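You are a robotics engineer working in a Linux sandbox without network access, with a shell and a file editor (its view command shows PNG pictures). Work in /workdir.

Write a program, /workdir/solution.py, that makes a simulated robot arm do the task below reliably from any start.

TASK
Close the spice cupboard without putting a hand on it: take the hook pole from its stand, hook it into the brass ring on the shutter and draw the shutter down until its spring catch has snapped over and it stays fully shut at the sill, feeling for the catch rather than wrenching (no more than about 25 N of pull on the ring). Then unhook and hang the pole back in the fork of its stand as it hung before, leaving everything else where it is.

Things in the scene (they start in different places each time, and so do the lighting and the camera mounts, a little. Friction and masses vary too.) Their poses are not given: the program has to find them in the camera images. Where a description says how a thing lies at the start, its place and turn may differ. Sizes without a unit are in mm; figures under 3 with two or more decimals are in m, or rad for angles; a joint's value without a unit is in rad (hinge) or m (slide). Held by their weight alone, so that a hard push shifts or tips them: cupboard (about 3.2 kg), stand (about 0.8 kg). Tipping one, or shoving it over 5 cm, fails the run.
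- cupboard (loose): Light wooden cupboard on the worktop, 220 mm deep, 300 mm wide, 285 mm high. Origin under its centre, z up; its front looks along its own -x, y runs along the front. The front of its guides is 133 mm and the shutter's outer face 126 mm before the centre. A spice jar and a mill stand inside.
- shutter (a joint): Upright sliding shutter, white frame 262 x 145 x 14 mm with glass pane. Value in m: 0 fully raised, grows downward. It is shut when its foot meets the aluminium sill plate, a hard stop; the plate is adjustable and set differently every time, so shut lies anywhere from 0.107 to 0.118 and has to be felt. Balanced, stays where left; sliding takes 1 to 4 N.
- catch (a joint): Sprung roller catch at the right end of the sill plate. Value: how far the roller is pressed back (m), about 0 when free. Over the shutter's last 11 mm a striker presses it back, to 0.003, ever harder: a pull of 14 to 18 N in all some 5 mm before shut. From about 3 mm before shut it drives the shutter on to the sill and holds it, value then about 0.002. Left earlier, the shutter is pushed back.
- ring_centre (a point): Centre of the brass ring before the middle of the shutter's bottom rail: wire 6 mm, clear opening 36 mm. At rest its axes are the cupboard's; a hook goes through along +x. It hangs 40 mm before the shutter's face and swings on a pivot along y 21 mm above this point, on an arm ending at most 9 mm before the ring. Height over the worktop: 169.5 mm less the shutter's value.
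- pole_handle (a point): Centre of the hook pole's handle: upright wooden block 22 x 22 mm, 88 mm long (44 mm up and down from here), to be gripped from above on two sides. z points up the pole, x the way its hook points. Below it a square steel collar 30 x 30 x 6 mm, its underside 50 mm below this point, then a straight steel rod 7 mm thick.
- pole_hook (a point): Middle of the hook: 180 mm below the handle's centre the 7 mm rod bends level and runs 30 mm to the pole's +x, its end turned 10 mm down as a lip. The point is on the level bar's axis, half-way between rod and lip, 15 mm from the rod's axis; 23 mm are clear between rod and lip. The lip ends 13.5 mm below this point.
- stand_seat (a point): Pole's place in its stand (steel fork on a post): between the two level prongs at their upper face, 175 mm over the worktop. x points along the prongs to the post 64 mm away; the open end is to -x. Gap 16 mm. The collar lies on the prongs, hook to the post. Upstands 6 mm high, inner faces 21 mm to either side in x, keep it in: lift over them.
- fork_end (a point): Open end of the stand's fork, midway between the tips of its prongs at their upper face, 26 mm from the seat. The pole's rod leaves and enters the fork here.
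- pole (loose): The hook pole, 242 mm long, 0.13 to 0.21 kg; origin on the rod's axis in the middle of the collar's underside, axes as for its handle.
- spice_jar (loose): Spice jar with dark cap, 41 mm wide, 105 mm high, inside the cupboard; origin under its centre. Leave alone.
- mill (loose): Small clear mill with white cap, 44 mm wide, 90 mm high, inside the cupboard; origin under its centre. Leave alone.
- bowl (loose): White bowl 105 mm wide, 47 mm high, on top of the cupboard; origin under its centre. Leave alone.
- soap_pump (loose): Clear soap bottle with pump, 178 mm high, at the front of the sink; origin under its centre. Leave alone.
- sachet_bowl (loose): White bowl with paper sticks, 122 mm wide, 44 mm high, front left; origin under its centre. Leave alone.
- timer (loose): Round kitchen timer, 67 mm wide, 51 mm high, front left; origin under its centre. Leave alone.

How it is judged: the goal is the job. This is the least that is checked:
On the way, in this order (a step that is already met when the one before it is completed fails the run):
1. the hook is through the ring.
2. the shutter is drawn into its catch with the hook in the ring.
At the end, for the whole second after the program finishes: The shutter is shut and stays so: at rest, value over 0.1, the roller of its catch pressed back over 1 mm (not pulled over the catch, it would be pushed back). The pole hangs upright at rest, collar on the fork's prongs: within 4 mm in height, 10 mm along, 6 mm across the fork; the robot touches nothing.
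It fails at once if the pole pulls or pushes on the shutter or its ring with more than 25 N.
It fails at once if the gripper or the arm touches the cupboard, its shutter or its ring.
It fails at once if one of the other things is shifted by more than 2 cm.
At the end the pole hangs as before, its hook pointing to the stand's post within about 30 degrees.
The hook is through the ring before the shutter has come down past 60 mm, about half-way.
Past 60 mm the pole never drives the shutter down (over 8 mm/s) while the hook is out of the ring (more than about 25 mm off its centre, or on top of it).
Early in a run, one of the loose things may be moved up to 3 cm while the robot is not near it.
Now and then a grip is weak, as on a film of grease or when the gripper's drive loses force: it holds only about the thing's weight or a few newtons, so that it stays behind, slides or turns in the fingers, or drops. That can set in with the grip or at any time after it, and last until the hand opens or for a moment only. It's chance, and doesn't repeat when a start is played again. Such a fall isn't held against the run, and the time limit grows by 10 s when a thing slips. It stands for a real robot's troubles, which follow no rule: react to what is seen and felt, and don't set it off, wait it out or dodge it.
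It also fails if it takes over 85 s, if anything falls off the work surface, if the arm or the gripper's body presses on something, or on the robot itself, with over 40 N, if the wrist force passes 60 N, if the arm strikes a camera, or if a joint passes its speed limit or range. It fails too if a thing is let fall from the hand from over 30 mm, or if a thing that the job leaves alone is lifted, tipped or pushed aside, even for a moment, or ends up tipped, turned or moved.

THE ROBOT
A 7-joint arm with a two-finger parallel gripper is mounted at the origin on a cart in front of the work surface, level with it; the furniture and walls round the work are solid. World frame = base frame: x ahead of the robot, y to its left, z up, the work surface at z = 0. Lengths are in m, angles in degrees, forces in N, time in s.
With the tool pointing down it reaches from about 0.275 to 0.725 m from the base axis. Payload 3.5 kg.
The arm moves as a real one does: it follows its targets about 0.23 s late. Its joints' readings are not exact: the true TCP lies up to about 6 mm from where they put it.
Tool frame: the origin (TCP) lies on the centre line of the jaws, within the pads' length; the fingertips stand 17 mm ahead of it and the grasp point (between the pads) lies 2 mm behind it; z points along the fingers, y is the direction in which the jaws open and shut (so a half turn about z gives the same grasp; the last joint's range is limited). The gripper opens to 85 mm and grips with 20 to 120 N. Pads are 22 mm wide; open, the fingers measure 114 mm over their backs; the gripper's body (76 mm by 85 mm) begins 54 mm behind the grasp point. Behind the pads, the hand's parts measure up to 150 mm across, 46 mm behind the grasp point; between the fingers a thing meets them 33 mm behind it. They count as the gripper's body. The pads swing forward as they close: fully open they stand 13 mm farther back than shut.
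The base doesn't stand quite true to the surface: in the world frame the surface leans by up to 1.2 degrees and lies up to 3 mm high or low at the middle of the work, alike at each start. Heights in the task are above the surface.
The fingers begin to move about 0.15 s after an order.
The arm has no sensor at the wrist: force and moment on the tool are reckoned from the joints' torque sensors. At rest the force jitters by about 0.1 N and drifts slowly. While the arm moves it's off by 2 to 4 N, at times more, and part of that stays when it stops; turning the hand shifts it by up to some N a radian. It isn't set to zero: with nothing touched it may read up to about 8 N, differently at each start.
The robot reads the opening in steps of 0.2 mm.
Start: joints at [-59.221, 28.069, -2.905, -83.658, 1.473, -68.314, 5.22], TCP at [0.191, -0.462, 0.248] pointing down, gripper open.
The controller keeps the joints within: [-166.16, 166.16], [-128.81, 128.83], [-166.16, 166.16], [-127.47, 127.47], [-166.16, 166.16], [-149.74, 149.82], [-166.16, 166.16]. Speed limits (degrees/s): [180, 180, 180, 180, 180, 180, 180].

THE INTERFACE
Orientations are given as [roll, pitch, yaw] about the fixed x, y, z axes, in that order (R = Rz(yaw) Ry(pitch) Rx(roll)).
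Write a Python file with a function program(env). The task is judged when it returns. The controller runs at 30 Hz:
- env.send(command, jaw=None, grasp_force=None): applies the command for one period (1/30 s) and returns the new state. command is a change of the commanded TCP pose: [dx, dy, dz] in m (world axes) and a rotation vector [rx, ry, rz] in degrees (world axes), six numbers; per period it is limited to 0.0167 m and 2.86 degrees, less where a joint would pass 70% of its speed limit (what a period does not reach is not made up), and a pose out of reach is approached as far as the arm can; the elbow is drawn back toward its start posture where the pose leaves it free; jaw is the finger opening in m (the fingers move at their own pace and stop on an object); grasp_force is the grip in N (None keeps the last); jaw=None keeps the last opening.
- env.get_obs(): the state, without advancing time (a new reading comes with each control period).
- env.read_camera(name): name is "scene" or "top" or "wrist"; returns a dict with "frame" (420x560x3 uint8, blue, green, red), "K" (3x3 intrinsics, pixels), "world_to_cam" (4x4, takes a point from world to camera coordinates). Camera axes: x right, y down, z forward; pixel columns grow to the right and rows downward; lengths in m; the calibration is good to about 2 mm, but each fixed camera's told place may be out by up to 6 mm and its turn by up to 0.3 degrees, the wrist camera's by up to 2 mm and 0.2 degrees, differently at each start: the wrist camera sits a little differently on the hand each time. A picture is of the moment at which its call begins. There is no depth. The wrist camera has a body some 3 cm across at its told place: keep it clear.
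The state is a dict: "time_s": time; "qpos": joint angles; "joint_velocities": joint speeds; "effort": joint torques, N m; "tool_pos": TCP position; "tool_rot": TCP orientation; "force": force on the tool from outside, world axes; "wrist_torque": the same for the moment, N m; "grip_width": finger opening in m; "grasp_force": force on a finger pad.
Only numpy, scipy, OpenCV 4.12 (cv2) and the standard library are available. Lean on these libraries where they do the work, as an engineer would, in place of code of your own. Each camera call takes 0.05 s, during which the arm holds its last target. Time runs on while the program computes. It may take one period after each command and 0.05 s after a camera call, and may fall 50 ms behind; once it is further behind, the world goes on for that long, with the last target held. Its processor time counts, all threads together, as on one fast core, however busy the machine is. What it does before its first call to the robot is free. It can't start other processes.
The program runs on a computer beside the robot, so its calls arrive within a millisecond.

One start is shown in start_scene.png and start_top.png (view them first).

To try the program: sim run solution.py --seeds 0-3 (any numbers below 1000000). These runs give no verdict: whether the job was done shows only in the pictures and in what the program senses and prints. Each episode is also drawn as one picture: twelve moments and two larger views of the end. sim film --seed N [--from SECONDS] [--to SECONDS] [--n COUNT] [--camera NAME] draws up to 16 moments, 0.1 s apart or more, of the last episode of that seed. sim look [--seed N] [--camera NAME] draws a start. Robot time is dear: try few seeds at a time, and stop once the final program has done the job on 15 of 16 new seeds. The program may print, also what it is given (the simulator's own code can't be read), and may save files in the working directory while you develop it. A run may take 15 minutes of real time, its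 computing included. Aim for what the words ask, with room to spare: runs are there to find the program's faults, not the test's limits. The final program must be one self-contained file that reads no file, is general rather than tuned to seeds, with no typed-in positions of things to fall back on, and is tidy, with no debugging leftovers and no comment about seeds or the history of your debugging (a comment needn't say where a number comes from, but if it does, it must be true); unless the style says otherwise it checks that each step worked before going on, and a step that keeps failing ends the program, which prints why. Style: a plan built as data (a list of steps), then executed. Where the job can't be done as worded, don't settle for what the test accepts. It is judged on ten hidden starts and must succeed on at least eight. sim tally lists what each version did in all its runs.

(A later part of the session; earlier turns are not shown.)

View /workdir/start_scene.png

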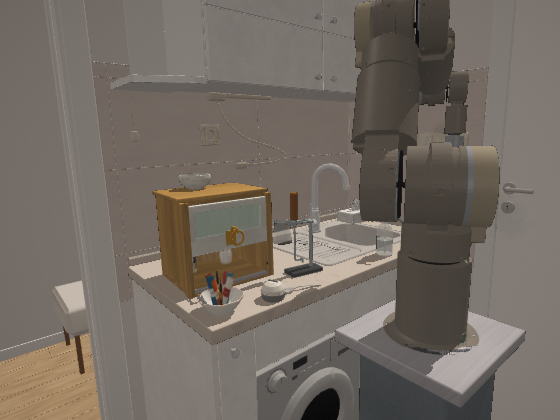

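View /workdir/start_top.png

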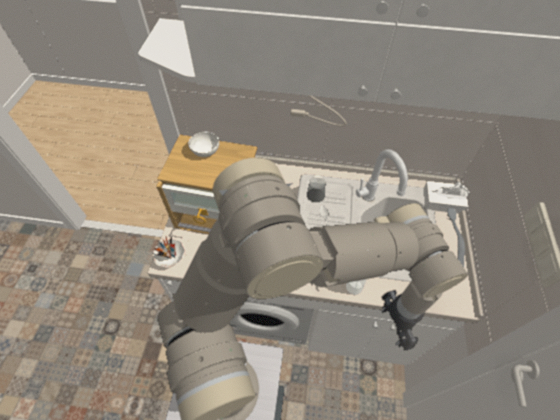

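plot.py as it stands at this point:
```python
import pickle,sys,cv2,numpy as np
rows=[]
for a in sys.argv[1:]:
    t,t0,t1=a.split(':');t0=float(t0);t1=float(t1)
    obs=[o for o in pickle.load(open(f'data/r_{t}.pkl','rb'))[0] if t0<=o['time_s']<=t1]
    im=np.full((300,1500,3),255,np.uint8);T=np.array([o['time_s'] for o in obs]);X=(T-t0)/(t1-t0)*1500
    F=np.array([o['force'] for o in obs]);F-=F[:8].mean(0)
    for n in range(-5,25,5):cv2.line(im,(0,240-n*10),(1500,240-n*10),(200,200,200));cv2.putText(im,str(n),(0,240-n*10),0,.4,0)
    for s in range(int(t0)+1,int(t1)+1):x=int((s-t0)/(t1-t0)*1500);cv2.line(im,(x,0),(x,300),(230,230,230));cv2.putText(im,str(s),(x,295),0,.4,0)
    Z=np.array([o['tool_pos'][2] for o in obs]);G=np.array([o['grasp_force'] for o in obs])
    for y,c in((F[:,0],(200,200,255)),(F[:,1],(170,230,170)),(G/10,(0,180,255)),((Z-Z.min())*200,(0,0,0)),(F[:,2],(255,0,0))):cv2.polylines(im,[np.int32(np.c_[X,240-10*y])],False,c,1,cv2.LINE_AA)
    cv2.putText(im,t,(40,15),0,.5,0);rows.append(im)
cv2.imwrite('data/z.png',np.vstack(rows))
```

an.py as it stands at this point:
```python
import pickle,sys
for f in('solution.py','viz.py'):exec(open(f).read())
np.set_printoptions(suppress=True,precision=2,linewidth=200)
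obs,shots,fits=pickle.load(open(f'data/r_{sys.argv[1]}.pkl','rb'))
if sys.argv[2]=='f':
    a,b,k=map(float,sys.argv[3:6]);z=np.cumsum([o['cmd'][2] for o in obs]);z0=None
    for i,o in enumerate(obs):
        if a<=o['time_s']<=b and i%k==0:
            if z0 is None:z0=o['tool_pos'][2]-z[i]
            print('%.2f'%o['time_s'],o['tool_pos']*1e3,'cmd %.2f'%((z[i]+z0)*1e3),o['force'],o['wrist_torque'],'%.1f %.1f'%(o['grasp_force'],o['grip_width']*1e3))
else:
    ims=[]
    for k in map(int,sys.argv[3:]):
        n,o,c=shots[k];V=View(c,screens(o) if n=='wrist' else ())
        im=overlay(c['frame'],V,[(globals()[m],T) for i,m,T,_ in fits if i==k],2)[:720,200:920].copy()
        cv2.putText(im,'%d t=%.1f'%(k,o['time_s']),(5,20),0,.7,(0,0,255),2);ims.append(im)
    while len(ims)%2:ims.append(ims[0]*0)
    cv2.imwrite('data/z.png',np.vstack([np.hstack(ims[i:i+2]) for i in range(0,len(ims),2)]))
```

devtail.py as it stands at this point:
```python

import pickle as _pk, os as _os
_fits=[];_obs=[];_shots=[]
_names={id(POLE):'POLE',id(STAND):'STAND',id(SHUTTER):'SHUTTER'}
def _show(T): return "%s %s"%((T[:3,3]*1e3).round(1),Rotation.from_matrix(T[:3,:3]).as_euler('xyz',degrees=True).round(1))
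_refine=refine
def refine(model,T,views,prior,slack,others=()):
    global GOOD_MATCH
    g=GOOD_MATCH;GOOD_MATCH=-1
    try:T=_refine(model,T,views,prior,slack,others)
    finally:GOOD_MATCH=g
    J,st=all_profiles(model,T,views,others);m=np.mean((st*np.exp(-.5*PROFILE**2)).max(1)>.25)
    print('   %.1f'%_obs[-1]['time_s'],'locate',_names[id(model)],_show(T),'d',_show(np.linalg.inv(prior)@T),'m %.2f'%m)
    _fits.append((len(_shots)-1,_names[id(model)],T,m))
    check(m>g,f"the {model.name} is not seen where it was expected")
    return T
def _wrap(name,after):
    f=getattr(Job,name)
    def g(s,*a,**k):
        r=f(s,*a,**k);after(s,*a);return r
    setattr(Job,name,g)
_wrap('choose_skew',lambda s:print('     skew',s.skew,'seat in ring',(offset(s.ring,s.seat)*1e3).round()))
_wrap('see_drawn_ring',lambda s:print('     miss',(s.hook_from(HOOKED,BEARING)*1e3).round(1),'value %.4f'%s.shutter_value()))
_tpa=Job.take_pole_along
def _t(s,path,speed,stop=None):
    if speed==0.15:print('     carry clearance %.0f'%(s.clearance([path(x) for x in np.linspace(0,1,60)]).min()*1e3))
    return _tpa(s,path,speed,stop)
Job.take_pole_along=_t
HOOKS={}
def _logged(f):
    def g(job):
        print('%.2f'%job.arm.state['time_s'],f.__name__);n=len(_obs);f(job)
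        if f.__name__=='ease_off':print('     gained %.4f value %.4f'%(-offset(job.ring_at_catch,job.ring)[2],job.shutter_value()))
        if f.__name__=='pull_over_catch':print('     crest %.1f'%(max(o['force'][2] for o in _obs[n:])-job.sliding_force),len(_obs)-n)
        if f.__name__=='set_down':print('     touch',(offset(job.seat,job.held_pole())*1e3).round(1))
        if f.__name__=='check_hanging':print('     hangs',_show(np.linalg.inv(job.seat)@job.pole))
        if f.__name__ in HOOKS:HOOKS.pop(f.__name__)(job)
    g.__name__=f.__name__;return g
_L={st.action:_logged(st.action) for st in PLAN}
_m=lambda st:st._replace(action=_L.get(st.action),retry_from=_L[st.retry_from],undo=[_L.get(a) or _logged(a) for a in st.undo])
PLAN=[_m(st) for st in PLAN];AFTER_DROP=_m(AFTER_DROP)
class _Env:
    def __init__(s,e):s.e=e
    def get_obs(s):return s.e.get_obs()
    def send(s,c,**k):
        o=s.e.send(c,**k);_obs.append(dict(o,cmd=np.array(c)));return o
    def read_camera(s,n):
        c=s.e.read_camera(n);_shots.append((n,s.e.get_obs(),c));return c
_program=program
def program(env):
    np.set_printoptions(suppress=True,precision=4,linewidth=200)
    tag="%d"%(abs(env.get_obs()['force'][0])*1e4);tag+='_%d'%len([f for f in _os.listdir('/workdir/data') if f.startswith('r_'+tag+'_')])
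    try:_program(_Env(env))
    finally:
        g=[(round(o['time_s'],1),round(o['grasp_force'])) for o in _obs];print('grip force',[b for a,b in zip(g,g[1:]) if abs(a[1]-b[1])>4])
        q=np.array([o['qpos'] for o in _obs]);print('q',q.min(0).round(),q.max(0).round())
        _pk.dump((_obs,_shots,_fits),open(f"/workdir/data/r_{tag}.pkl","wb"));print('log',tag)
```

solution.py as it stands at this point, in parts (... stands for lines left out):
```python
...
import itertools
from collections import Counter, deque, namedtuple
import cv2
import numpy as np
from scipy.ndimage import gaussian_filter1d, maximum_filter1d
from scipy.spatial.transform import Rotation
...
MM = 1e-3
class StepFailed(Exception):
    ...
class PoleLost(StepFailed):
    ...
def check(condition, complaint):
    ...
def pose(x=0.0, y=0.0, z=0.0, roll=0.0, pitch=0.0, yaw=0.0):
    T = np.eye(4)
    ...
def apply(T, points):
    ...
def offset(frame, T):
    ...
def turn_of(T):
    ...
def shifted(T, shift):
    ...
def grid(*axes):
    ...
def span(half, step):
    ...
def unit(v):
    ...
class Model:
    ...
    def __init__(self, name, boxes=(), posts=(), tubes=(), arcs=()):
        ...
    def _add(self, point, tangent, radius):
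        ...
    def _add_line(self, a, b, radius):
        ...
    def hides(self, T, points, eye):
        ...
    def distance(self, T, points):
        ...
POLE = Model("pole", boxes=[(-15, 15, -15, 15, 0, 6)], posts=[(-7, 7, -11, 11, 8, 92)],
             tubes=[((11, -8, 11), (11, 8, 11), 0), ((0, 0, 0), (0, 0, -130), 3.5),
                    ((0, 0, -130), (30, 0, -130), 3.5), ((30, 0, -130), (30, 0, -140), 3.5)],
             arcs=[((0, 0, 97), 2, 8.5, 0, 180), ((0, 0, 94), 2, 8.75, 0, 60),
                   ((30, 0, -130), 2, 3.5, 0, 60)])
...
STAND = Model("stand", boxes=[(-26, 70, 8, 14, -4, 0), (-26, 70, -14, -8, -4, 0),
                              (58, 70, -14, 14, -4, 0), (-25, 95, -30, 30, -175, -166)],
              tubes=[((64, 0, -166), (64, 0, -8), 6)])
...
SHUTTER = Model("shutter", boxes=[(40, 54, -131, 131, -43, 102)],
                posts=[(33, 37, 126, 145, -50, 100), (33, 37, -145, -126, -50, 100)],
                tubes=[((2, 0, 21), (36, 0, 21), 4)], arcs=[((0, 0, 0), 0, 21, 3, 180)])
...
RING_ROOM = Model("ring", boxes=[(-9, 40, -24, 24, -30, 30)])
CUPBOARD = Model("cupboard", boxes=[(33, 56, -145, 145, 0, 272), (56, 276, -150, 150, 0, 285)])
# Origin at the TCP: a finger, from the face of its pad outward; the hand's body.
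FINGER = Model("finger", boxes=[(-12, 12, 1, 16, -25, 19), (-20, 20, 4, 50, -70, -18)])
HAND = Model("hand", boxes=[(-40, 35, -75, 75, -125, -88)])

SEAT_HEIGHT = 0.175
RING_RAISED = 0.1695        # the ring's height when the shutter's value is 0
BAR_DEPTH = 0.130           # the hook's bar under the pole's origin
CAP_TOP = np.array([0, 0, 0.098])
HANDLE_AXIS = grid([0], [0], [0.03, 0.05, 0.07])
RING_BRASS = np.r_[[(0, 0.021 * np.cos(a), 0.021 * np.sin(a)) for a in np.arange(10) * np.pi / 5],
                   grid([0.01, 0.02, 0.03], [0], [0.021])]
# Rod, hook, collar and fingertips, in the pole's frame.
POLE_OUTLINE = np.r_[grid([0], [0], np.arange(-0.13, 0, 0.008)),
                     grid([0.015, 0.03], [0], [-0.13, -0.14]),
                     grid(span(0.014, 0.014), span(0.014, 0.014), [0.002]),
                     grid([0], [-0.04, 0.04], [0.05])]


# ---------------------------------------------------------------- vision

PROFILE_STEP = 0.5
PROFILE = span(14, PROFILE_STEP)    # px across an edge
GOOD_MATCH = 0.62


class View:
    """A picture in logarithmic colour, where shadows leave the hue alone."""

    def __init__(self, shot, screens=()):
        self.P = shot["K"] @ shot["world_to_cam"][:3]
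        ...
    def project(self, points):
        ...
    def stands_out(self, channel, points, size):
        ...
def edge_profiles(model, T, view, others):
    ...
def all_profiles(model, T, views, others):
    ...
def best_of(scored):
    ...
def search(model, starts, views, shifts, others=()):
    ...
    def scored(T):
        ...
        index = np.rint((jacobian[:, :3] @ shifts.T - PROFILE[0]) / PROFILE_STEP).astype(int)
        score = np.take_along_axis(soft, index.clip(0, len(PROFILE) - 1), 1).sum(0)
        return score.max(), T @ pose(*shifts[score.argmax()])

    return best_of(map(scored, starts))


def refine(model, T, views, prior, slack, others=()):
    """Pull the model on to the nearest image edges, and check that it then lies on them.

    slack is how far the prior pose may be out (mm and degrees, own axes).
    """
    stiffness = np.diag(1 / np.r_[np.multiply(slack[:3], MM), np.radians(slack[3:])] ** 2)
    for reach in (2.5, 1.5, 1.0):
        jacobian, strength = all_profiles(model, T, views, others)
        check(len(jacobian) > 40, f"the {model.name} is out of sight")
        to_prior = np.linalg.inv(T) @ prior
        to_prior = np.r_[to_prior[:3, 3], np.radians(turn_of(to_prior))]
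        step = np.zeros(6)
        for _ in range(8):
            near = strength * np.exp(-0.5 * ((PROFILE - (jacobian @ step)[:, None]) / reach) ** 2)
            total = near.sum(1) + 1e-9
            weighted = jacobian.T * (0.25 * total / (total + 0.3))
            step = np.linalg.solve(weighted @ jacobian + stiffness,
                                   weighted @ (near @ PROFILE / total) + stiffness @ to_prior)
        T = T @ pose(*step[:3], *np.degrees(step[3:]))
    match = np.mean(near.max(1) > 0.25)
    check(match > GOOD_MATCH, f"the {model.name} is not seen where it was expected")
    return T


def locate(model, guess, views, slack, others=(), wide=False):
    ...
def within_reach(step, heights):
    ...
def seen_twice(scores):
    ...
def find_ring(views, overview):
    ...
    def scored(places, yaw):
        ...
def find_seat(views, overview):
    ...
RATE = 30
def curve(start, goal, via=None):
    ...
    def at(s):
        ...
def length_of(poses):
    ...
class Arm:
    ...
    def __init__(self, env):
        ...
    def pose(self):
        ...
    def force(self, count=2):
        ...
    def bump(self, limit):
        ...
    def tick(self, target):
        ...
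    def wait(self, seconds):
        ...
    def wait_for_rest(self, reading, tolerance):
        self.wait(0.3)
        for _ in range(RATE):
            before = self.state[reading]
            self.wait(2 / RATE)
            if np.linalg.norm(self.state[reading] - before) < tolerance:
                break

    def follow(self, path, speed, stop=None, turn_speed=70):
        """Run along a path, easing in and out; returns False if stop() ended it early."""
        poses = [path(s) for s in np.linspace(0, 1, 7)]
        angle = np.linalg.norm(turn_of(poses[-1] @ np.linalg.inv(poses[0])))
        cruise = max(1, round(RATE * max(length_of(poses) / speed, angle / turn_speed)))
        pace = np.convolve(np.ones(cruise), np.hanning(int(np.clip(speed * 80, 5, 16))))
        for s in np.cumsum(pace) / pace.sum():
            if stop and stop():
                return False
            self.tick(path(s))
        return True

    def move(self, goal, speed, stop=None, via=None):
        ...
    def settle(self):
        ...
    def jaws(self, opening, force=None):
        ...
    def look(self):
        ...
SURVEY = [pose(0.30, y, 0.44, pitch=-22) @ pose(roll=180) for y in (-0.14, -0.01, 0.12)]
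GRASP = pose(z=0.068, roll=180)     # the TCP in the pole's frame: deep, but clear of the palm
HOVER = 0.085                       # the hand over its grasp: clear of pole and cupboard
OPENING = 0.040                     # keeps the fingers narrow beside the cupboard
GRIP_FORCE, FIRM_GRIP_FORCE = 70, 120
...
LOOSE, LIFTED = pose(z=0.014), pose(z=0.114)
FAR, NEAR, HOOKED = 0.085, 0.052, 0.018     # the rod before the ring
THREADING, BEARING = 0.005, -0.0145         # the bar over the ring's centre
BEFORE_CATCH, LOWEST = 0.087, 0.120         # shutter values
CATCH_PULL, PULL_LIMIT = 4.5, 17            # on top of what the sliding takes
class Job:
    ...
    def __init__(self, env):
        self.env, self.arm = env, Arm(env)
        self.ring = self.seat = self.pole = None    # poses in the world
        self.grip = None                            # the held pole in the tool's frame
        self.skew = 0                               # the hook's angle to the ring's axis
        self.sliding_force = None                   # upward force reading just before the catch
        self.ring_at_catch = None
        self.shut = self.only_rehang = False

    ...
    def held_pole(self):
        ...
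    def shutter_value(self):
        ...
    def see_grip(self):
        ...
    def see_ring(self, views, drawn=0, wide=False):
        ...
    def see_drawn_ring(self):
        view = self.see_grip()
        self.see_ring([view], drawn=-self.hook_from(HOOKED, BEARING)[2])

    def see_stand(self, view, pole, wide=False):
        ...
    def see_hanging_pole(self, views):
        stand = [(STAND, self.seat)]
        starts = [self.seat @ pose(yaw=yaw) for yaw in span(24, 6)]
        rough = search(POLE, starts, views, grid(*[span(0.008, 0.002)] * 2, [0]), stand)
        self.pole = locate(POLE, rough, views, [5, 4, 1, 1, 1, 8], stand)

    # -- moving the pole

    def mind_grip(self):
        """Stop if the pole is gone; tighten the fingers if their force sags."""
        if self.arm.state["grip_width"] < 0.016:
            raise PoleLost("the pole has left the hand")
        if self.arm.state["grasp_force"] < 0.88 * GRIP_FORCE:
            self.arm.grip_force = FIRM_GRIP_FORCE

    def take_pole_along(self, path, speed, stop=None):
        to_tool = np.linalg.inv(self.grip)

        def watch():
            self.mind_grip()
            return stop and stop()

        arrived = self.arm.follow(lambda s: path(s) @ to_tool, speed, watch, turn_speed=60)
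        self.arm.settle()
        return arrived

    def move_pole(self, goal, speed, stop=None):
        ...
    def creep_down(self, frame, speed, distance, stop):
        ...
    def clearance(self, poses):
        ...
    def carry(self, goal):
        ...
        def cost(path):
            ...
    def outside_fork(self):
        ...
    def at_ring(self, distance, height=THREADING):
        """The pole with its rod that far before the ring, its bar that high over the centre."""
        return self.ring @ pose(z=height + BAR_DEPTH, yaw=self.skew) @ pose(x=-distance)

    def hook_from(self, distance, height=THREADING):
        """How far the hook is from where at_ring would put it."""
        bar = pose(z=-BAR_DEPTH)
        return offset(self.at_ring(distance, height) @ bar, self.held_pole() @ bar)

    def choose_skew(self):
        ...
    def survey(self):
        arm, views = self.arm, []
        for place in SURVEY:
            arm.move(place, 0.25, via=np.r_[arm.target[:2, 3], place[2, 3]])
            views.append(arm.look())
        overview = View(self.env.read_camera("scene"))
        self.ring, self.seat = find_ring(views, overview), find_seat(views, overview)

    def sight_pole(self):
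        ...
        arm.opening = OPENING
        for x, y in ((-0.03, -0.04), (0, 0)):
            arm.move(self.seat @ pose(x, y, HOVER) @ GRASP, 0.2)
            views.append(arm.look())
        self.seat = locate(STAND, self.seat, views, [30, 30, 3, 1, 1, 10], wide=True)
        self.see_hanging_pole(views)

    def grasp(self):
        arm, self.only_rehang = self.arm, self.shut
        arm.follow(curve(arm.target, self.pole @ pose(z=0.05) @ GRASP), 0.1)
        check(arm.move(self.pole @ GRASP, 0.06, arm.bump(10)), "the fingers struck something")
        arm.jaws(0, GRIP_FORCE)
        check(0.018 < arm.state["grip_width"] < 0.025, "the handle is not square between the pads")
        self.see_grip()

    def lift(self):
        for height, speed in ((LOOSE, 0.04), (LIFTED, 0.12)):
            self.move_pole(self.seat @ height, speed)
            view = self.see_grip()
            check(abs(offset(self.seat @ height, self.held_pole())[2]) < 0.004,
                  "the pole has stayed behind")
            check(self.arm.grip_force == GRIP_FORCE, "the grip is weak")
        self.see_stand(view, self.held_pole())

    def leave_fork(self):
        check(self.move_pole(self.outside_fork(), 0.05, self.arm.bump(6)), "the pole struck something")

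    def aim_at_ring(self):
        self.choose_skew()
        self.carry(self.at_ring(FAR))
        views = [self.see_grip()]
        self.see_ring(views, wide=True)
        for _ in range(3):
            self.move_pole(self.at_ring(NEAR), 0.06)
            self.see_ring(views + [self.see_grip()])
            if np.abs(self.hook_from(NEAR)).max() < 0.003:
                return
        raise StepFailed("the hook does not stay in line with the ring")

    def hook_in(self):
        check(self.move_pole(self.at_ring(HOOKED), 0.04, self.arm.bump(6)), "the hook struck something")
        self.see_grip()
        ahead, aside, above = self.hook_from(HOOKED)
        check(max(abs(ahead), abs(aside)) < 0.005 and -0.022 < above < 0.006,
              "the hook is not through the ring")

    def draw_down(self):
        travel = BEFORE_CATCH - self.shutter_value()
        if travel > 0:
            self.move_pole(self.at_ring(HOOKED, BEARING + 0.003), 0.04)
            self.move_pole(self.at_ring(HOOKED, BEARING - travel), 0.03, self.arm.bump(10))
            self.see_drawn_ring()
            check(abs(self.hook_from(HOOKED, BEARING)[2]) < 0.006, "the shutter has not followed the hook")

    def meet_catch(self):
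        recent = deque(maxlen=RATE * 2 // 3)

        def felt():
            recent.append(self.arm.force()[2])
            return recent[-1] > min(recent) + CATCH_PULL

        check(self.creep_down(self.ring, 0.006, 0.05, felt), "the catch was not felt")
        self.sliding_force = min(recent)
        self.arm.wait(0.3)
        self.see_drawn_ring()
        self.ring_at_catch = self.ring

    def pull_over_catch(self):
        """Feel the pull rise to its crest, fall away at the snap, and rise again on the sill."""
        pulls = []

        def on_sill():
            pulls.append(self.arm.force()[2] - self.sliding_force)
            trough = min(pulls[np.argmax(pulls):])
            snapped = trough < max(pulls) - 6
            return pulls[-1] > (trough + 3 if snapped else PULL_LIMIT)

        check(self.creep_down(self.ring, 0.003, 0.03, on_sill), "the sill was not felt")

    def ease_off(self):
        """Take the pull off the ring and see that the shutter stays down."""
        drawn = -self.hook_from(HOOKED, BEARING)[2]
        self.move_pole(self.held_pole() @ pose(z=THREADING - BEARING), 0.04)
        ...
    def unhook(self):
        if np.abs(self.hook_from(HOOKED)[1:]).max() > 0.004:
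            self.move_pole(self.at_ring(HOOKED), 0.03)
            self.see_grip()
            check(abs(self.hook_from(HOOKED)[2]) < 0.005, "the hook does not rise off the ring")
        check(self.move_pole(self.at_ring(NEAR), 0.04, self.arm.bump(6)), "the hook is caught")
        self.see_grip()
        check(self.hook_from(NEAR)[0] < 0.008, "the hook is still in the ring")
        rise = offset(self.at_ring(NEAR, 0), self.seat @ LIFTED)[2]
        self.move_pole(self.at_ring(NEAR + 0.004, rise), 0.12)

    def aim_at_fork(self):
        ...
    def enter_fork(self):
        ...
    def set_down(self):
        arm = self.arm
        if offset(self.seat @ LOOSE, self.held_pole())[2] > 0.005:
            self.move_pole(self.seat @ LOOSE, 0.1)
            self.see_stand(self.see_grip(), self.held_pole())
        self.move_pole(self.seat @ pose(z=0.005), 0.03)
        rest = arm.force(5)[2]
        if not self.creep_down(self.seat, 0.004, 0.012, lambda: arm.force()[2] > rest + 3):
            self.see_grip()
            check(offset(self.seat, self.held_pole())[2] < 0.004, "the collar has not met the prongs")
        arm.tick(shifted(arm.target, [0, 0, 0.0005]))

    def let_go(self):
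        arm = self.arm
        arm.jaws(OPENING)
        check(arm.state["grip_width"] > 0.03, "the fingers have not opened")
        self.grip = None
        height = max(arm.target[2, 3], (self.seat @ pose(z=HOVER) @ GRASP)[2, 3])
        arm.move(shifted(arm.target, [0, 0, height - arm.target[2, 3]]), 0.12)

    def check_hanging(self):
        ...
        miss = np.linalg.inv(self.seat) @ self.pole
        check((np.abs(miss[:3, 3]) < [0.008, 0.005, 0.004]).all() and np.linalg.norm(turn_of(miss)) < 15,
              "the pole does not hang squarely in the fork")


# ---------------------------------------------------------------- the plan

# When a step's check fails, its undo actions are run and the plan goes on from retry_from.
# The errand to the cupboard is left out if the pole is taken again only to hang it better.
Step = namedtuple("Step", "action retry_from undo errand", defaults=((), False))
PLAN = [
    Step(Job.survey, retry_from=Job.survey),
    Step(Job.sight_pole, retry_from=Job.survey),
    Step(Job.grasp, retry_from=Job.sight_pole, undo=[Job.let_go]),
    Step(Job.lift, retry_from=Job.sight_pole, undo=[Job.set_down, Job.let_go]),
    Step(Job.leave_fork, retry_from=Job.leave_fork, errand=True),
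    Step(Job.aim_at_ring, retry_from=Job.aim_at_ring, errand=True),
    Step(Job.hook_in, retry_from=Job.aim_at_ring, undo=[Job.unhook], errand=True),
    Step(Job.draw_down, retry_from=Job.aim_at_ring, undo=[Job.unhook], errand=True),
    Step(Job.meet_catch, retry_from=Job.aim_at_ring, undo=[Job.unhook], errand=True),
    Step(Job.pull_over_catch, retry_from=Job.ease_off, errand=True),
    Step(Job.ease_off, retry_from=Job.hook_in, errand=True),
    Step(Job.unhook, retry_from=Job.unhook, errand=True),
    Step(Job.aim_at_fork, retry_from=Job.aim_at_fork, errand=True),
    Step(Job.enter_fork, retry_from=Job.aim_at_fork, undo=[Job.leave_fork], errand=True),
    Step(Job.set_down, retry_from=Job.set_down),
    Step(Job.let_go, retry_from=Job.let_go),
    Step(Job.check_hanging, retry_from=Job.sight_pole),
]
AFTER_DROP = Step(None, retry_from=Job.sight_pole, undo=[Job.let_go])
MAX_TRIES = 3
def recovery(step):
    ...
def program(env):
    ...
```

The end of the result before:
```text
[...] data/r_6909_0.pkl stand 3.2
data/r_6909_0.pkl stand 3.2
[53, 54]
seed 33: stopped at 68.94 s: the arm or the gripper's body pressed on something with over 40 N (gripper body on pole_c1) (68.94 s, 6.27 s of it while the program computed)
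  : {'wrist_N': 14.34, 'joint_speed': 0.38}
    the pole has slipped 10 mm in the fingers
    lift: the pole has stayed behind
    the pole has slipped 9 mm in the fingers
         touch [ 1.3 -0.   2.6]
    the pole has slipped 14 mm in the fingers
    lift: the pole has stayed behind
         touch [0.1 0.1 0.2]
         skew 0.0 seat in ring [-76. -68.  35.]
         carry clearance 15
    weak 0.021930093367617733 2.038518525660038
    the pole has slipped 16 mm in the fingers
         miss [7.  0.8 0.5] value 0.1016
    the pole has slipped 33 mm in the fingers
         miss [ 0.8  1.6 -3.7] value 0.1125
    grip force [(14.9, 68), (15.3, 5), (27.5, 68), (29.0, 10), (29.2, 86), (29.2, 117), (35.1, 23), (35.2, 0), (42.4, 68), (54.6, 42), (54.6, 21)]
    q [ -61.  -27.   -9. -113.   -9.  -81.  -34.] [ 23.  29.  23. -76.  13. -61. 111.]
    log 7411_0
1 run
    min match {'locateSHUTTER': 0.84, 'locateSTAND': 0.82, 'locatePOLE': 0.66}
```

```bash
cd /workdir; grep -vE "STAND" data/oc.txt | cut -c1-140 | tail -n +8; python3 plot.py 7411_0:14:36 7411_0:53:69; cp data/z.png data/z2.png; python3 - <<'E'
import pickle
obs,shots,fits=pickle.load(open('data/r_7411_0.pkl','rb'))
print([(i,round(s[1]['time_s'],1)) for i,s in enumerate(shots)])
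E
sim film --seed 33 --from 56 --to 68.9 --n 12 --camera wrist
```

View /workdir/data/z2.png

```text
    11.12 grasp
       15.0 locate POLE [442.3  -6.9 173.7] [  1.1  -0.3 -98.5] d [0.9 0.1 1.9] [-0.1  0.1  0.4] m 0.98
    15.00 lift
       16.1 locate POLE [443.7  -6.9 174.3] [  1.2  -0.2 -98.8] d [0.3 0.2 0.7] [ 0.1 -0.1  0.6] m 0.98
    the pole has slipped 10 mm in the fingers
    lift: the pole has stayed behind
    16.06 set_down
       19.9 locate POLE [443.5  -6.7 174. ] [  1.   -0.2 -99. ] d [0.7 0.2 0.9] [ 0.1 -0.3  0.6] m 0.99
    the pole has slipped 9 mm in the fingers
         touch [ 1.3 -0.   2.6]
    20.11 let_go
    22.01 sight_pole
       24.4 locate POLE [444.   -6.2 172.9] [  1.2  -0.3 -97.8] d [0.9 0.4 0.4] [ 0.2 -0.2  1.2] m 0.92
    24.39 grasp
       27.6 locate POLE [444.6  -6.6 173.7] [  1.1  -0.3 -97.6] d [0.9 0.1 0.7] [-0.1 -0.   0.2] m 0.98
    27.55 lift
       28.7 locate POLE [443.1  -5.4 185.9] [  0.9  -0.1 -99. ] d [1.  0.  0.7] [-0.1 -0.1  0.2] m 0.98
       30.6 locate POLE [442.4  -5.2 272.8] [  1.1  -0.3 -99.2] d [ 0.1  0.3 -1. ] [-0.  -0.4  0. ] m 0.99
    the pole has slipped 14 mm in the fingers
    lift: the pole has stayed behind
    30.62 set_down
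       32.5 locate POLE [444.   -5.  186.7] [  1.1   0.  -99. ] d [-0.1  0.4 -1.3] [ 0.  -0.3  0.1] m 0.98
         touch [0.1 0.1 0.2]
    34.98 let_go
    36.84 sight_pole
       39.3 locate POLE [444.   -5.5 173. ] [  1.3  -0.3 -97.9] d [0.3 0.5 0.5] [ 0.2 -0.2  0.8] m 0.90
    39.26 grasp
       42.5 locate POLE [444.5  -5.8 173.6] [  1.2  -0.3 -97.7] d [0.9 0.  0.5] [-0.1 -0.   0.3] m 0.99
    42.50 lift
       43.7 locate POLE [443.   -4.9 185.9] [  1.   -0.1 -98.8] d [-0.1  0.   2. ] [-0.2 -0.   0.3] m 0.98
       45.6 locate POLE [441.3  -5.1 286.5] [  1.   -0.2 -98.9] d [ 0.2 -0.1  3.5] [-0.2 -0.2  0.1] m 1.00
    45.58 leave_fork
    47.33 aim_at_ring
         skew 0.0 seat in ring [-76. -68.  35.]
         carry clearance 15
       50.3 locate POLE [421.6  62.6 270.5] [-1.1 -1.6  8.8] d [0.2 0.  0.2] [-0.2 -0.4  0.4] m 0.98
       50.3 locate SHUTTER [508.6  72.  136.3] [-0.9 -1.1  8.6] d [-1.1 -0.4 -1.8] [0.2 0.4 0.2] m 0.96
       52.1 locate POLE [454.4  65.7 270.4] [-0.9 -1.1  8.4] d [1.1 0.1 0.2] [-0.2 -0.3  0.3] m 0.99
       52.1 locate SHUTTER [508.5  71.9 136.5] [-0.8 -1.   8.7] d [-0.1 -0.1  0.2] [0.2 0.  0.1] m 0.89
    52.07 hook_in
       54.1 locate POLE [488.5  70.3 271.6] [-0.8 -1.   9. ] d [-0.7  0.1 -2.4] [-0.1 -0.3  0.6] m 0.98
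    weak 0.021930093367617733 2.038518525660038
    56.22 draw_down
       59.7 locate POLE [488.4  69.6 181.7] [-0.6 -4.7  8.6] d [ 0.   0.2 -1.7] [ 0.1 -1.   0.5] m 0.98
    the pole has slipped 16 mm in the fingers
       59.7 locate SHUTTER [509.8  70.7  66.3] [-0.8 -1.2  8.7] d [-0.1 -0.4 -0.5] [ 0.  -0.2  0. ] m 0.91
         miss [7.  0.8 0.5] value 0.1016
    59.68 meet_catch
       68.2 locate POLE [495.2  69.8 166.8] [-0.1  0.9  8. ] d [ 1.4 -0.2  6.4] [ 0.6  1.7 -0.1] m 0.66
    the pole has slipped 33 mm in the fingers
       68.2 locate SHUTTER [510.1  70.5  55.4] [-0.7 -1.4  8.7] d [-0.  -0.1  3.8] [ 0.  -0.1 -0. ] m 0.89
         miss [ 0.8  1.6 -3.7] value 0.1125
    68.25 pull_over_catch
    grip force [(14.9, 68), (15.3, 5), (27.5, 68), (29.0, 10), (29.2, 86), (29.2, 117), (35.1, 23), (35.2, 0), (42.4, 68), (54.6, 42), (54.6
    q [ -61.  -27.   -9. -113.   -9.  -81.  -34.] [ 23.  29.  23. -76.  13. -61. 111.]
    log 7411_0
seed 33 drawn, picture: /workdir/pics/film_27_33.png
1 run
[(0, 3.0), (1, 4.9), (2, 6.6), (3, 6.7), (4, 9.9), (5, 11.2), (6, 15.1), (7, 16.1), (8, 19.9), (9, 23.2), (10, 24.4), (11, 27.6), (12, 28.8), (13, 30.7), (14, 32.6), (15, 38.1), (16, 39.3), (17, 42.5), (18, 43.7), (19, 45.6), (20, 50.3), (21, 52.1), (22, 54.1), (23, 59.7), (24, 68.3)]
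picture: /workdir/pics/part_1_33.png
```

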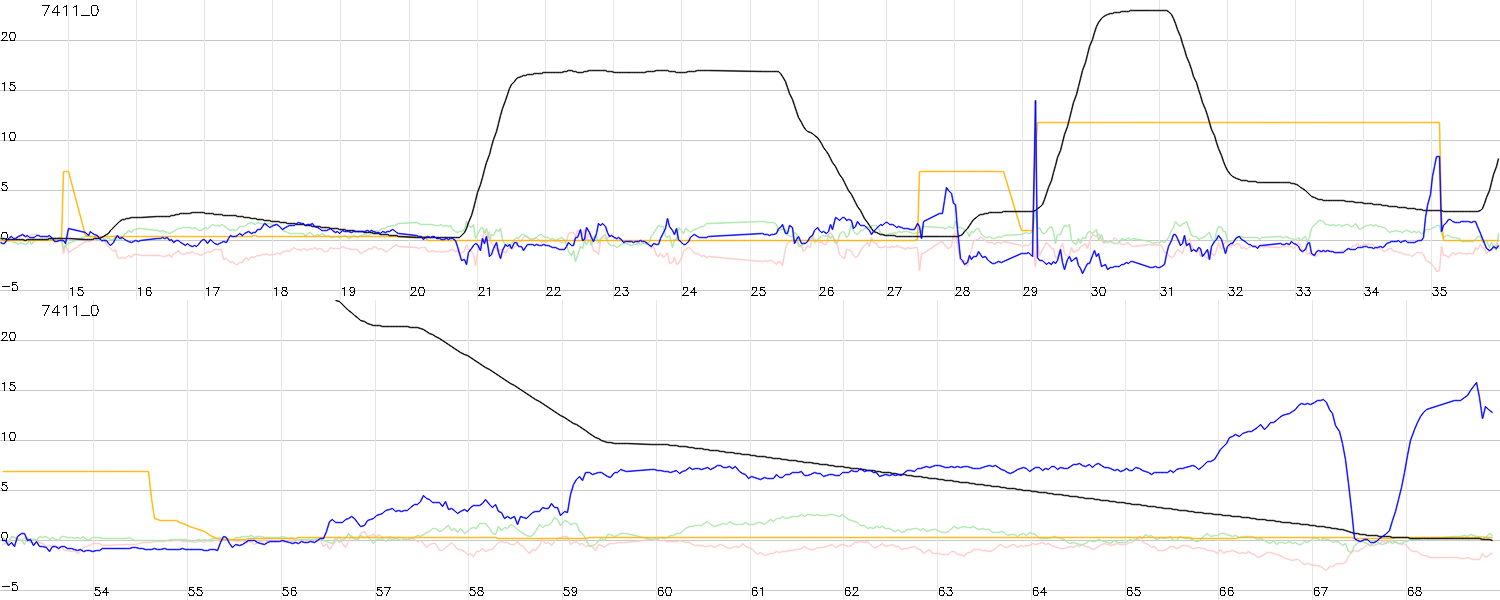

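```bash
cd /workdir; python3 an.py 7411_0 i 23 24; python3 an.py 7411_0 f 67.9 69 2
```

View /workdir/pics/part_1_33.png

View /workdir/data/z.png

```text
67.92 [489.39  69.77 216.7 ] cmd 216.70 [-0.69 -2.82  6.48] [-0.12  0.04 -0.04] 2.1 22.1
67.98 [489.6   69.74 216.56] cmd 216.50 [-0.63 -2.68  9.19] [-0.04  0.1  -0.02] 2.2 22.1
68.05 [489.76  69.71 216.42] cmd 216.50 [-1.33 -2.47 12.41] [ 0.02  0.17 -0.03] 2.4 22.1
68.12 [489.87  69.76 216.33] cmd 216.50 [-1.51 -2.42 14.18] [ 0.02  0.22 -0.02] 2.4 22.1
68.18 [489.96  69.75 216.28] cmd 216.50 [-1.83 -2.26 15.2 ] [ 0.08  0.26 -0.03] 2.4 22.1
68.25 [489.98  69.8  216.25] cmd 216.50 [-2.06 -2.37 15.61] [-0.04  0.27 -0.04] 2.4 22.1
68.55 [490.04  69.79 216.22] cmd 216.30 [-2.12 -2.12 16.34] [ 0.03  0.32 -0.01] 2.4 22.1
68.62 [490.05  69.79 216.22] cmd 216.10 [-2.14 -2.1  16.63] [ 0.04  0.32 -0.01] 2.4 22.1
68.68 [490.09  69.78 216.19] cmd 215.90 [-2.19 -1.98 17.4 ] [ 0.04  0.35 -0.03] 2.4 22.1
68.75 [490.14  69.77 216.15] cmd 215.70 [-2.24 -2.11 18.14] [ 0.04  0.37 -0.02] 2.4 22.1
68.82 [490.08  69.75 215.93] cmd 215.50 [-1.71 -2.14 14.52] [-0.02  0.34 -0.  ] 2.0 22.1
68.88 [489.92  69.74 215.58] cmd 215.30 [-1.74 -1.86 15.33] [0.15 0.4  0.  ] 2.3 22.1
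```

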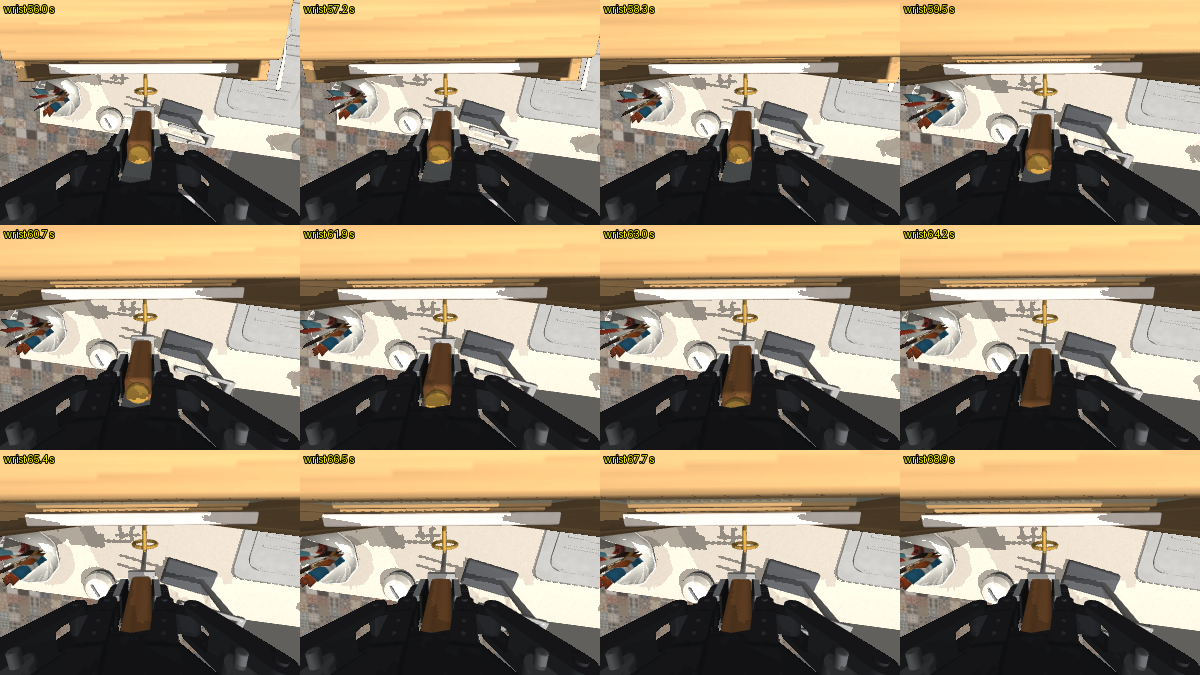

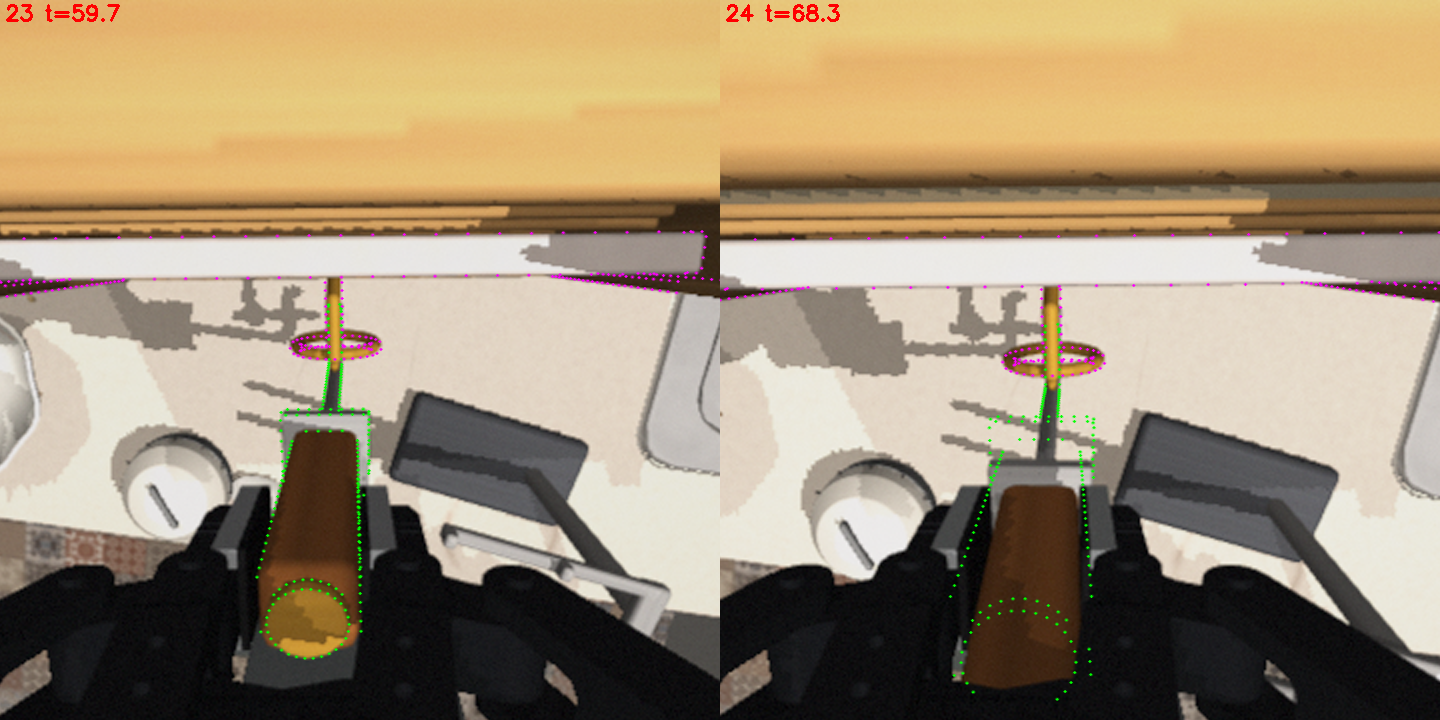

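```bash
cd /workdir; python3 - <<'E'
s=open('solution.py').read()
def rep(a,b,n=1):
    global s
    assert s.count(a)==n,(a,s.count(a))
    s=s.replace(a,b)
def body(name,new):
    global s
    a=s.index(f"    def {name}(");b=s.index("\n    def ",a+5)
    c=s.find("\n    # --",a,b)
    s=s[:a]+new.strip("\n")+"\n"+s[(c if c>0 else b):]
rep("GOOD_MATCH = 0.62\n","")
rep('''def refine(model, T, views, prior, slack, others=()):
    """Pull the model on to the nearest image edges, and check that it then lies on them.

    slack is how far the prior pose may be out (mm and degrees, own axes).
''','''def refine(model, T, views, prior, slack, others=(), match=0.62):
    """Pull the model on to the nearest image edges, and check that it then lies on them.

    slack is how far the prior pose may be out (mm and degrees, own axes); match is the share
    of the visible edge points that must find an image edge.
''')
rep('''    match = np.mean(near.max(1) > 0.25)
    check(match > GOOD_MATCH, f"the''','''    check(np.mean(near.max(1) > 0.25) > match, f"the''')
rep('''        self.grip = None                            # the held pole in the tool's frame
''','''        self.grip = np.linalg.inv(GRASP)            # the held pole in the tool's frame
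        self.weak = False                           # whether the present grip has sagged or slipped
''')
body("see_grip",'''
    def see_grip(self, tolerance=0.004):
        """Find the pole in the fingers, noting whether it has slipped; returns the picture."""
        self.mind_grip()
        view, tool, expected = self.arm.look(), self.arm.pose, self.held_pole()
        others = [(SHUTTER, self.ring), (STAND, self.seat)]
        shifts = grid(span(0.006, 0.001), span(0.002, 0.001), span(0.006, 0.0015))

        def fit(starts, match):
            T = search(POLE, starts, [view], shifts, others)
            return refine(POLE, T, [view], T, [3, 2, 6, 0.5, 2, 1], others, match)

        try:
            T = fit([expected], 0.85)
        except StepFailed:
            slips = grid(span(0.01, 0.01), [-0.006, 0.006, 0.018, 0.03], span(18, 3))
            T = fit([tool @ pose(x, 0, z, pitch=pitch) @ np.linalg.inv(GRASP) for x, z, pitch in slips], 0.72)
        self.grip = np.linalg.inv(tool) @ T
        slip = np.linalg.norm(offset(expected @ BAR, T @ BAR))
        if slip > tolerance:
            print(f"the pole has slipped {slip / MM:.0f} mm in the fingers")
            self.weak, self.arm.grip_force = True, FIRM_GRIP_FORCE
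        return view
''')
rep("BAR_DEPTH = 0.130           # the hook's bar under the pole's origin\n","BAR = pose(z=-0.130)        # where the rod bends into the hook's bar, in the pole's frame\n")
rep("self.ring @ pose(z=height + BAR_DEPTH, yaw=self.skew) @ pose(x=-distance)","self.ring @ pose(z=height, yaw=self.skew) @ pose(x=-distance) @ np.linalg.inv(BAR)")
rep('''        bar = pose(z=-BAR_DEPTH)
        return offset(self.at_ring(distance, height) @ bar, self.held_pole() @ bar)
''','''        return offset(self.at_ring(distance, height) @ BAR, self.held_pole() @ BAR)

    def above_ring(self, distance):
        """As at_ring, but no lower than the pole is when it leaves the fork."""
        return self.at_ring(distance, max(THREADING, offset(self.at_ring(0, 0), self.seat @ LIFTED)[2]))
''')
body("mind_grip",'''
    def mind_grip(self):
        """Stop if the pole is gone; tighten the fingers if their force sags."""
        if self.arm.state["grip_width"] < 0.016:
            raise PoleLost("the pole has left the hand")
        if self.arm.state["grasp_force"] < 0.93 * GRIP_FORCE:
            self.weak, self.arm.grip_force = True, FIRM_GRIP_FORCE
''')
rep("arm.move(place, 0.25, via","arm.move(place, 0.32, via")
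rep("stop=None, turn_speed=70)","stop=None, turn_speed=78)")
body("grasp",'''
    def grasp(self):
        arm, self.only_rehang = self.arm, self.shut
        arm.follow(curve(arm.target, self.pole @ pose(z=0.05) @ GRASP), 0.1)
        self.close_on(self.pole)

    def regrip(self):
        self.arm.jaws(OPENING)
        self.close_on(self.seat)

    def close_on(self, pole):
        arm = self.arm
        check(arm.move(pole @ GRASP, 0.06, arm.bump(10)), "the fingers struck something")
        arm.jaws(0, GRIP_FORCE)
        check(0.018 < arm.state["grip_width"] < 0.025, "the handle is not square between the pads")
        self.grip, self.weak = np.linalg.inv(GRASP), False
        self.see_grip(tolerance=np.inf)
''')
body("lift",'''
    def lift(self):
        for height, speed in ((LOOSE, 0.04), (LIFTED, 0.12)):
            self.move_pole(self.seat @ height, speed)
            view = self.see_grip()
            check(abs(offset(self.seat @ height, self.held_pole())[2]) < 0.004,
                  "the pole has stayed behind")
            check(not self.weak, "the grip is weak")
        self.see_stand(view, self.held_pole())
''')
rep("self.carry(self.at_ring(FAR))","self.carry(self.above_ring(FAR))")
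rep("self.move_pole(self.at_ring(NEAR), 0.06)\n","self.move_pole(self.at_ring(NEAR), 0.08)\n")
body("draw_down",'''
    def draw_down(self):
        self.move_pole(self.at_ring(HOOKED, BEARING + 0.003), 0.04, lambda: self.weak)
        travel, jammed = BEFORE_CATCH - self.shutter_value(), self.arm.bump(10)
        if travel > 0:
            self.move_pole(self.at_ring(HOOKED, BEARING - travel), 0.03, lambda: self.weak or jammed())
            self.see_drawn_ring()
            check(abs(self.hook_from(HOOKED, BEARING)[2]) < 0.006, "the shutter has not followed the hook")
''')
body("meet_catch",'''
    def meet_catch(self):
        recent = deque(maxlen=RATE * 2 // 3)

        def felt():
            recent.append(self.arm.force()[2])
            return self.weak or recent[-1] > min(recent) + CATCH_PULL

        met = self.creep_down(self.ring, 0.006, LOWEST - self.shutter_value(), felt)
        self.arm.wait(0.3)
        self.see_drawn_ring()
        check(met, "the catch was not felt")
        self.sliding_force, self.ring_at_catch = min(recent), self.ring
''')
rep("return pulls[-1] > (trough + 3 if snapped else PULL_LIMIT)","return self.weak or pulls[-1] > (trough + 3 if snapped else PULL_LIMIT)")
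rep("self.creep_down(self.ring, 0.003, 0.03, on_sill)","self.creep_down(self.ring, 0.003, 0.018, on_sill)")
rep("drawn=-self.hook_from(HOOKED, BEARING)[2])","drawn=max(0, -self.hook_from(HOOKED, BEARING)[2]))")
rep('''        rise = offset(self.at_ring(NEAR, 0), self.seat @ LIFTED)[2]
        self.move_pole(self.at_ring(NEAR + 0.004, rise), 0.12)
''','''        self.move_pole(self.above_ring(NEAR + 0.004), 0.12)
''')
rep('''        self.move_pole(self.seat @ pose(z=0.005), 0.03)
''','''        if offset(self.seat, self.held_pole())[2] < 0.004:
            return
        self.move_pole(self.seat @ pose(z=0.005), 0.03)
''')
rep("        self.grip = None\n","")
s=s[:s.index("# When a step's check fails")]+'''# undo, retry_from: when the step's check fails, what is done first and where the plan goes on.
# way_back: how the pole gets a fresh grip in its stand if the grip is weak after this step,
#     since it would slide and wedge in the hand under the pull of the catch.
# errand: left out when the pole is taken up again only to hang it better.
Step = namedtuple("Step", "action retry_from undo way_back errand", defaults=((), (), False))
FROM_FORK = [Job.set_down, Job.regrip]
FROM_AIR = [Job.aim_at_fork, Job.enter_fork, *FROM_FORK]
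FROM_RING = [Job.unhook, *FROM_AIR]
PLAN = [
    Step(Job.survey, Job.survey),
    Step(Job.sight_pole, Job.survey),
    Step(Job.grasp, Job.sight_pole, undo=[Job.let_go]),
    Step(Job.lift, Job.sight_pole, undo=[Job.set_down, Job.let_go], way_back=FROM_FORK),
    Step(Job.leave_fork, Job.leave_fork, way_back=FROM_AIR, errand=True),
    Step(Job.aim_at_ring, Job.aim_at_ring, way_back=FROM_AIR, errand=True),
    Step(Job.hook_in, Job.aim_at_ring, undo=[Job.unhook], way_back=FROM_RING, errand=True),
    Step(Job.draw_down, Job.aim_at_ring, undo=[Job.unhook], way_back=FROM_RING, errand=True),
    Step(Job.meet_catch, Job.aim_at_ring, undo=[Job.unhook], way_back=FROM_RING, errand=True),
    Step(Job.pull_over_catch, Job.ease_off, errand=True),
    Step(Job.ease_off, Job.hook_in, way_back=FROM_RING, errand=True),
    Step(Job.unhook, Job.unhook, errand=True),
    Step(Job.aim_at_fork, Job.aim_at_fork, errand=True),
    Step(Job.enter_fork, Job.aim_at_fork, undo=[Job.leave_fork], errand=True),
    Step(Job.set_down, Job.set_down),
    Step(Job.let_go, Job.let_go),
    Step(Job.check_hanging, Job.sight_pole),
]
MAX_TRIES = 4


def detour(actions, resume):
    """The given actions, each repeated with those after it if it fails, then the plan from resume."""
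    steps = [Step(action, resume, undo=actions[k:]) for k, action in enumerate(actions)]
    return steps + PLAN[[step.action for step in PLAN].index(resume):]


def program(env):
    job, todo, failures = Job(env), list(PLAN), Counter()
    while todo:
        step = todo.pop(0)
        if step.errand and job.only_rehang:
            continue
        try:
            step.action(job)
            check(not (step.way_back and job.needs_fresh_grip()), "the grip is weak")
        except StepFailed as why:
            name = step.action.__name__
            failures[name] += 1
            print(f"{name}: {why}")
            if failures[name] == MAX_TRIES:
                print(f"giving up: {name} failed {MAX_TRIES} times")
                return
            if isinstance(why, PoleLost):
                todo = detour([Job.let_go], Job.sight_pole)
            elif step.way_back and job.needs_fresh_grip():
                todo = detour(step.way_back, Job.lift)
            else:
                todo = detour(step.undo, step.retry_from)
    print("done: the shutter is shut and the pole hangs in its stand")
'''
rep('''    def take_pole_along(''','''    def needs_fresh_grip(self):
        return self.weak and not self.shut

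    def take_pole_along(''')
open('solution.py','w').write(s)

d=open('devtail.py').read()
a=d.index("def refine(");b=d.index("def _wrap")
d=d[:a]+'''def refine(model,T,views,prior,slack,others=(),match=0.62):
    T=_refine(model,T,views,prior,slack,others,-1)
    J,st=all_profiles(model,T,views,others);m=np.mean((st*np.exp(-.5*PROFILE**2)).max(1)>.25)
    print('   %.1f'%_obs[-1]['time_s'],'locate',_names[id(model)],_show(T),'d',_show(np.linalg.inv(prior)@T),'m %.2f'%m)
    _fits.append((len(_shots)-1,_names[id(model)],T,m))
    check(m>match,f"the {model.name} is not seen where it was expected")
    return T
'''+d[b:]
a=d.index("_L={");b=d.index("class _Env")
d=d[:a]+'''_L={f:_logged(f) for f in [st.action for st in PLAN]+[Job.regrip]}
for _f,_g in _L.items():setattr(Job,_f.__name__,_g)
PLAN=[st._replace(action=_L[st.action],retry_from=_L[st.retry_from],undo=[_L[a] for a in st.undo],way_back=[_L[a] for a in st.way_back]) for st in PLAN]
'''+d[b:]
open('devtail.py','w').write(d)
E
cat > t5.py <<'E'
import pickle,glob,time
for f in('solution.py','viz.py'):exec(open(f).read())
np.set_printoptions(suppress=True,precision=1,linewidth=200)
class E:
    def get_obs(s):return s.o
    def read_camera(s,n):return s.c
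for f in sorted(glob.glob('data/r_*_?.pkl')):
    obs,shots,fits=pickle.load(open(f,'rb'));e=E();e.o=shots[0][1];j=Job(e);out=[];first=True;t0=time.process_time();n=0
    for k,(nm,o,c) in enumerate(shots):
        for i,m,T,q in fits:
            if i<=k and q>.65 and m!='POLE':setattr(j,dict(SHUTTER='ring',STAND='seat')[m],T)
        if o['grasp_force']<.5:first=True;j.grip=np.linalg.inv(GRASP);continue
        e.o=j.arm.state=o;e.c=c;g=j.grip;n+=1
        try:
            j.see_grip(np.inf);out.append(('*' if first else '')+'%.1f'%(np.linalg.norm(offset(g@BAR,j.grip@BAR))*1e3))
        except StepFailed:out.append('FAIL')
        first=False
    print(f[7:-4].ljust(8),'%.3f'%((time.process_time()-t0)/n),*out)
E
python3 t5.py
```

```text
11988_0  0.019 *2.8 0.1 0.3 1.2 0.1 0.4 0.4 0.1 0.5 0.1 0.9 0.7 0.2
12270_0  0.019 *2.5 0.3 0.9 0.5 1.1 0.9 0.3 0.4 0.6 0.3 0.6 0.3 1.1
16134_0  0.015 *1.0 0.1 0.6 0.4 0.1 0.4 0.3 0.3 0.3 0.2 0.5 0.4 0.6
18271_0  0.016 *0.6 0.4 0.5 *1.6 0.6 0.7 0.5 0.3 0.3 0.2 0.1 0.3 0.2 0.5 0.1 0.7
1886_0   0.015 *1.8 0.7 0.5 1.3 0.2 0.2 0.4 0.1 0.4 0.1 1.5 0.4 0.6
20048_0  0.015 *1.1 0.2 *1.8 0.5 *1.8 0.5 0.3 0.7 0.5 0.9 1.5 0.6 0.3 0.6 0.2 0.4 0.6 0.7 1.5 0.3 0.0
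20048_1  0.015 *1.8 12.4 *0.8 0.1 0.4 1.4 0.3 0.3 0.4 0.3 0.4 0.2 0.5 0.9 0.5
20058_0  0.016 *1.5 0.2 0.1 0.4 0.2 0.4 0.5 0.2 0.4 0.2 1.1 1.7 1.3
20379_0  0.016 *1.5 0.3 0.4 0.2 0.4 0.4 0.3 0.6 0.4 0.3 0.1
2164_0   0.016 *2.3 0.5 5.2 0.7 0.2
2164_1   0.016 *2.4 0.4 1.3 0.4 0.4 1.4 0.5 0.2 0.9 0.3 0.5 1.4 1.2
23290_0  0.016 *3.5 9.6 *0.7 1.6 1.6 1.1 0.2 0.2 1.0 0.5 0.7 0.3 0.4 0.7 0.3
32284_0  0.015 *3.3 0.3 0.5 0.5 0.2 0.2 0.3 0.2 0.2 0.4 0.7 0.1 0.4
37183_0  0.016 *2.8 0.3 0.9 1.0 0.2 0.4 0.4 0.6 0.7 0.2 1.0 0.3 1.2
39057_0  0.015 *2.0 0.5 0.3 1.2 0.4 0.2 0.4 0.1 0.3 0.2 0.7 0.3 0.2 1.1 0.5 0.2 *1.3 0.2 0.2 0.3
44169_0  0.015 *0.8 0.4 0.2 0.9 0.2 0.3 0.1 0.1 0.7 0.6 0.7 0.2 0.2
48269_0  0.015 *1.2 0.3 0.9 0.4 0.5 1.2 0.4 0.3 0.7 1.3 0.6 0.2 1.0
5630_0   0.015 *1.6 0.4 0.2 1.8 0.3 0.5 0.6 0.6 0.7 0.2 1.5 0.5 0.2
59403_0  0.016 *0.8 0.4 1.1 0.4 0.4 0.3 0.1 0.1 0.1 0.3 1.0 0.2
6391_0   0.015 *1.3 0.2 1.0 1.0 0.3 0.2 0.3 3.9 7.8 0.3 0.6 1.0 0.6 0.4
6909_0   0.015 *1.1 0.8 *0.8 0.1 0.2 0.4 0.0 0.2 0.3 0.3 0.4 0.3 0.4 0.5 0.5
7411_0   0.047 *2.1 10.4 9.4 *0.8 0.3 13.3 0.9 *0.8 0.3 0.6 0.6 0.2 0.4 14.6 25.6
858_0    0.015 *1.5 0.6 1.7 0.2 0.2 0.3 0.1 0.4 0.3 0.2 1.7 0.2
```

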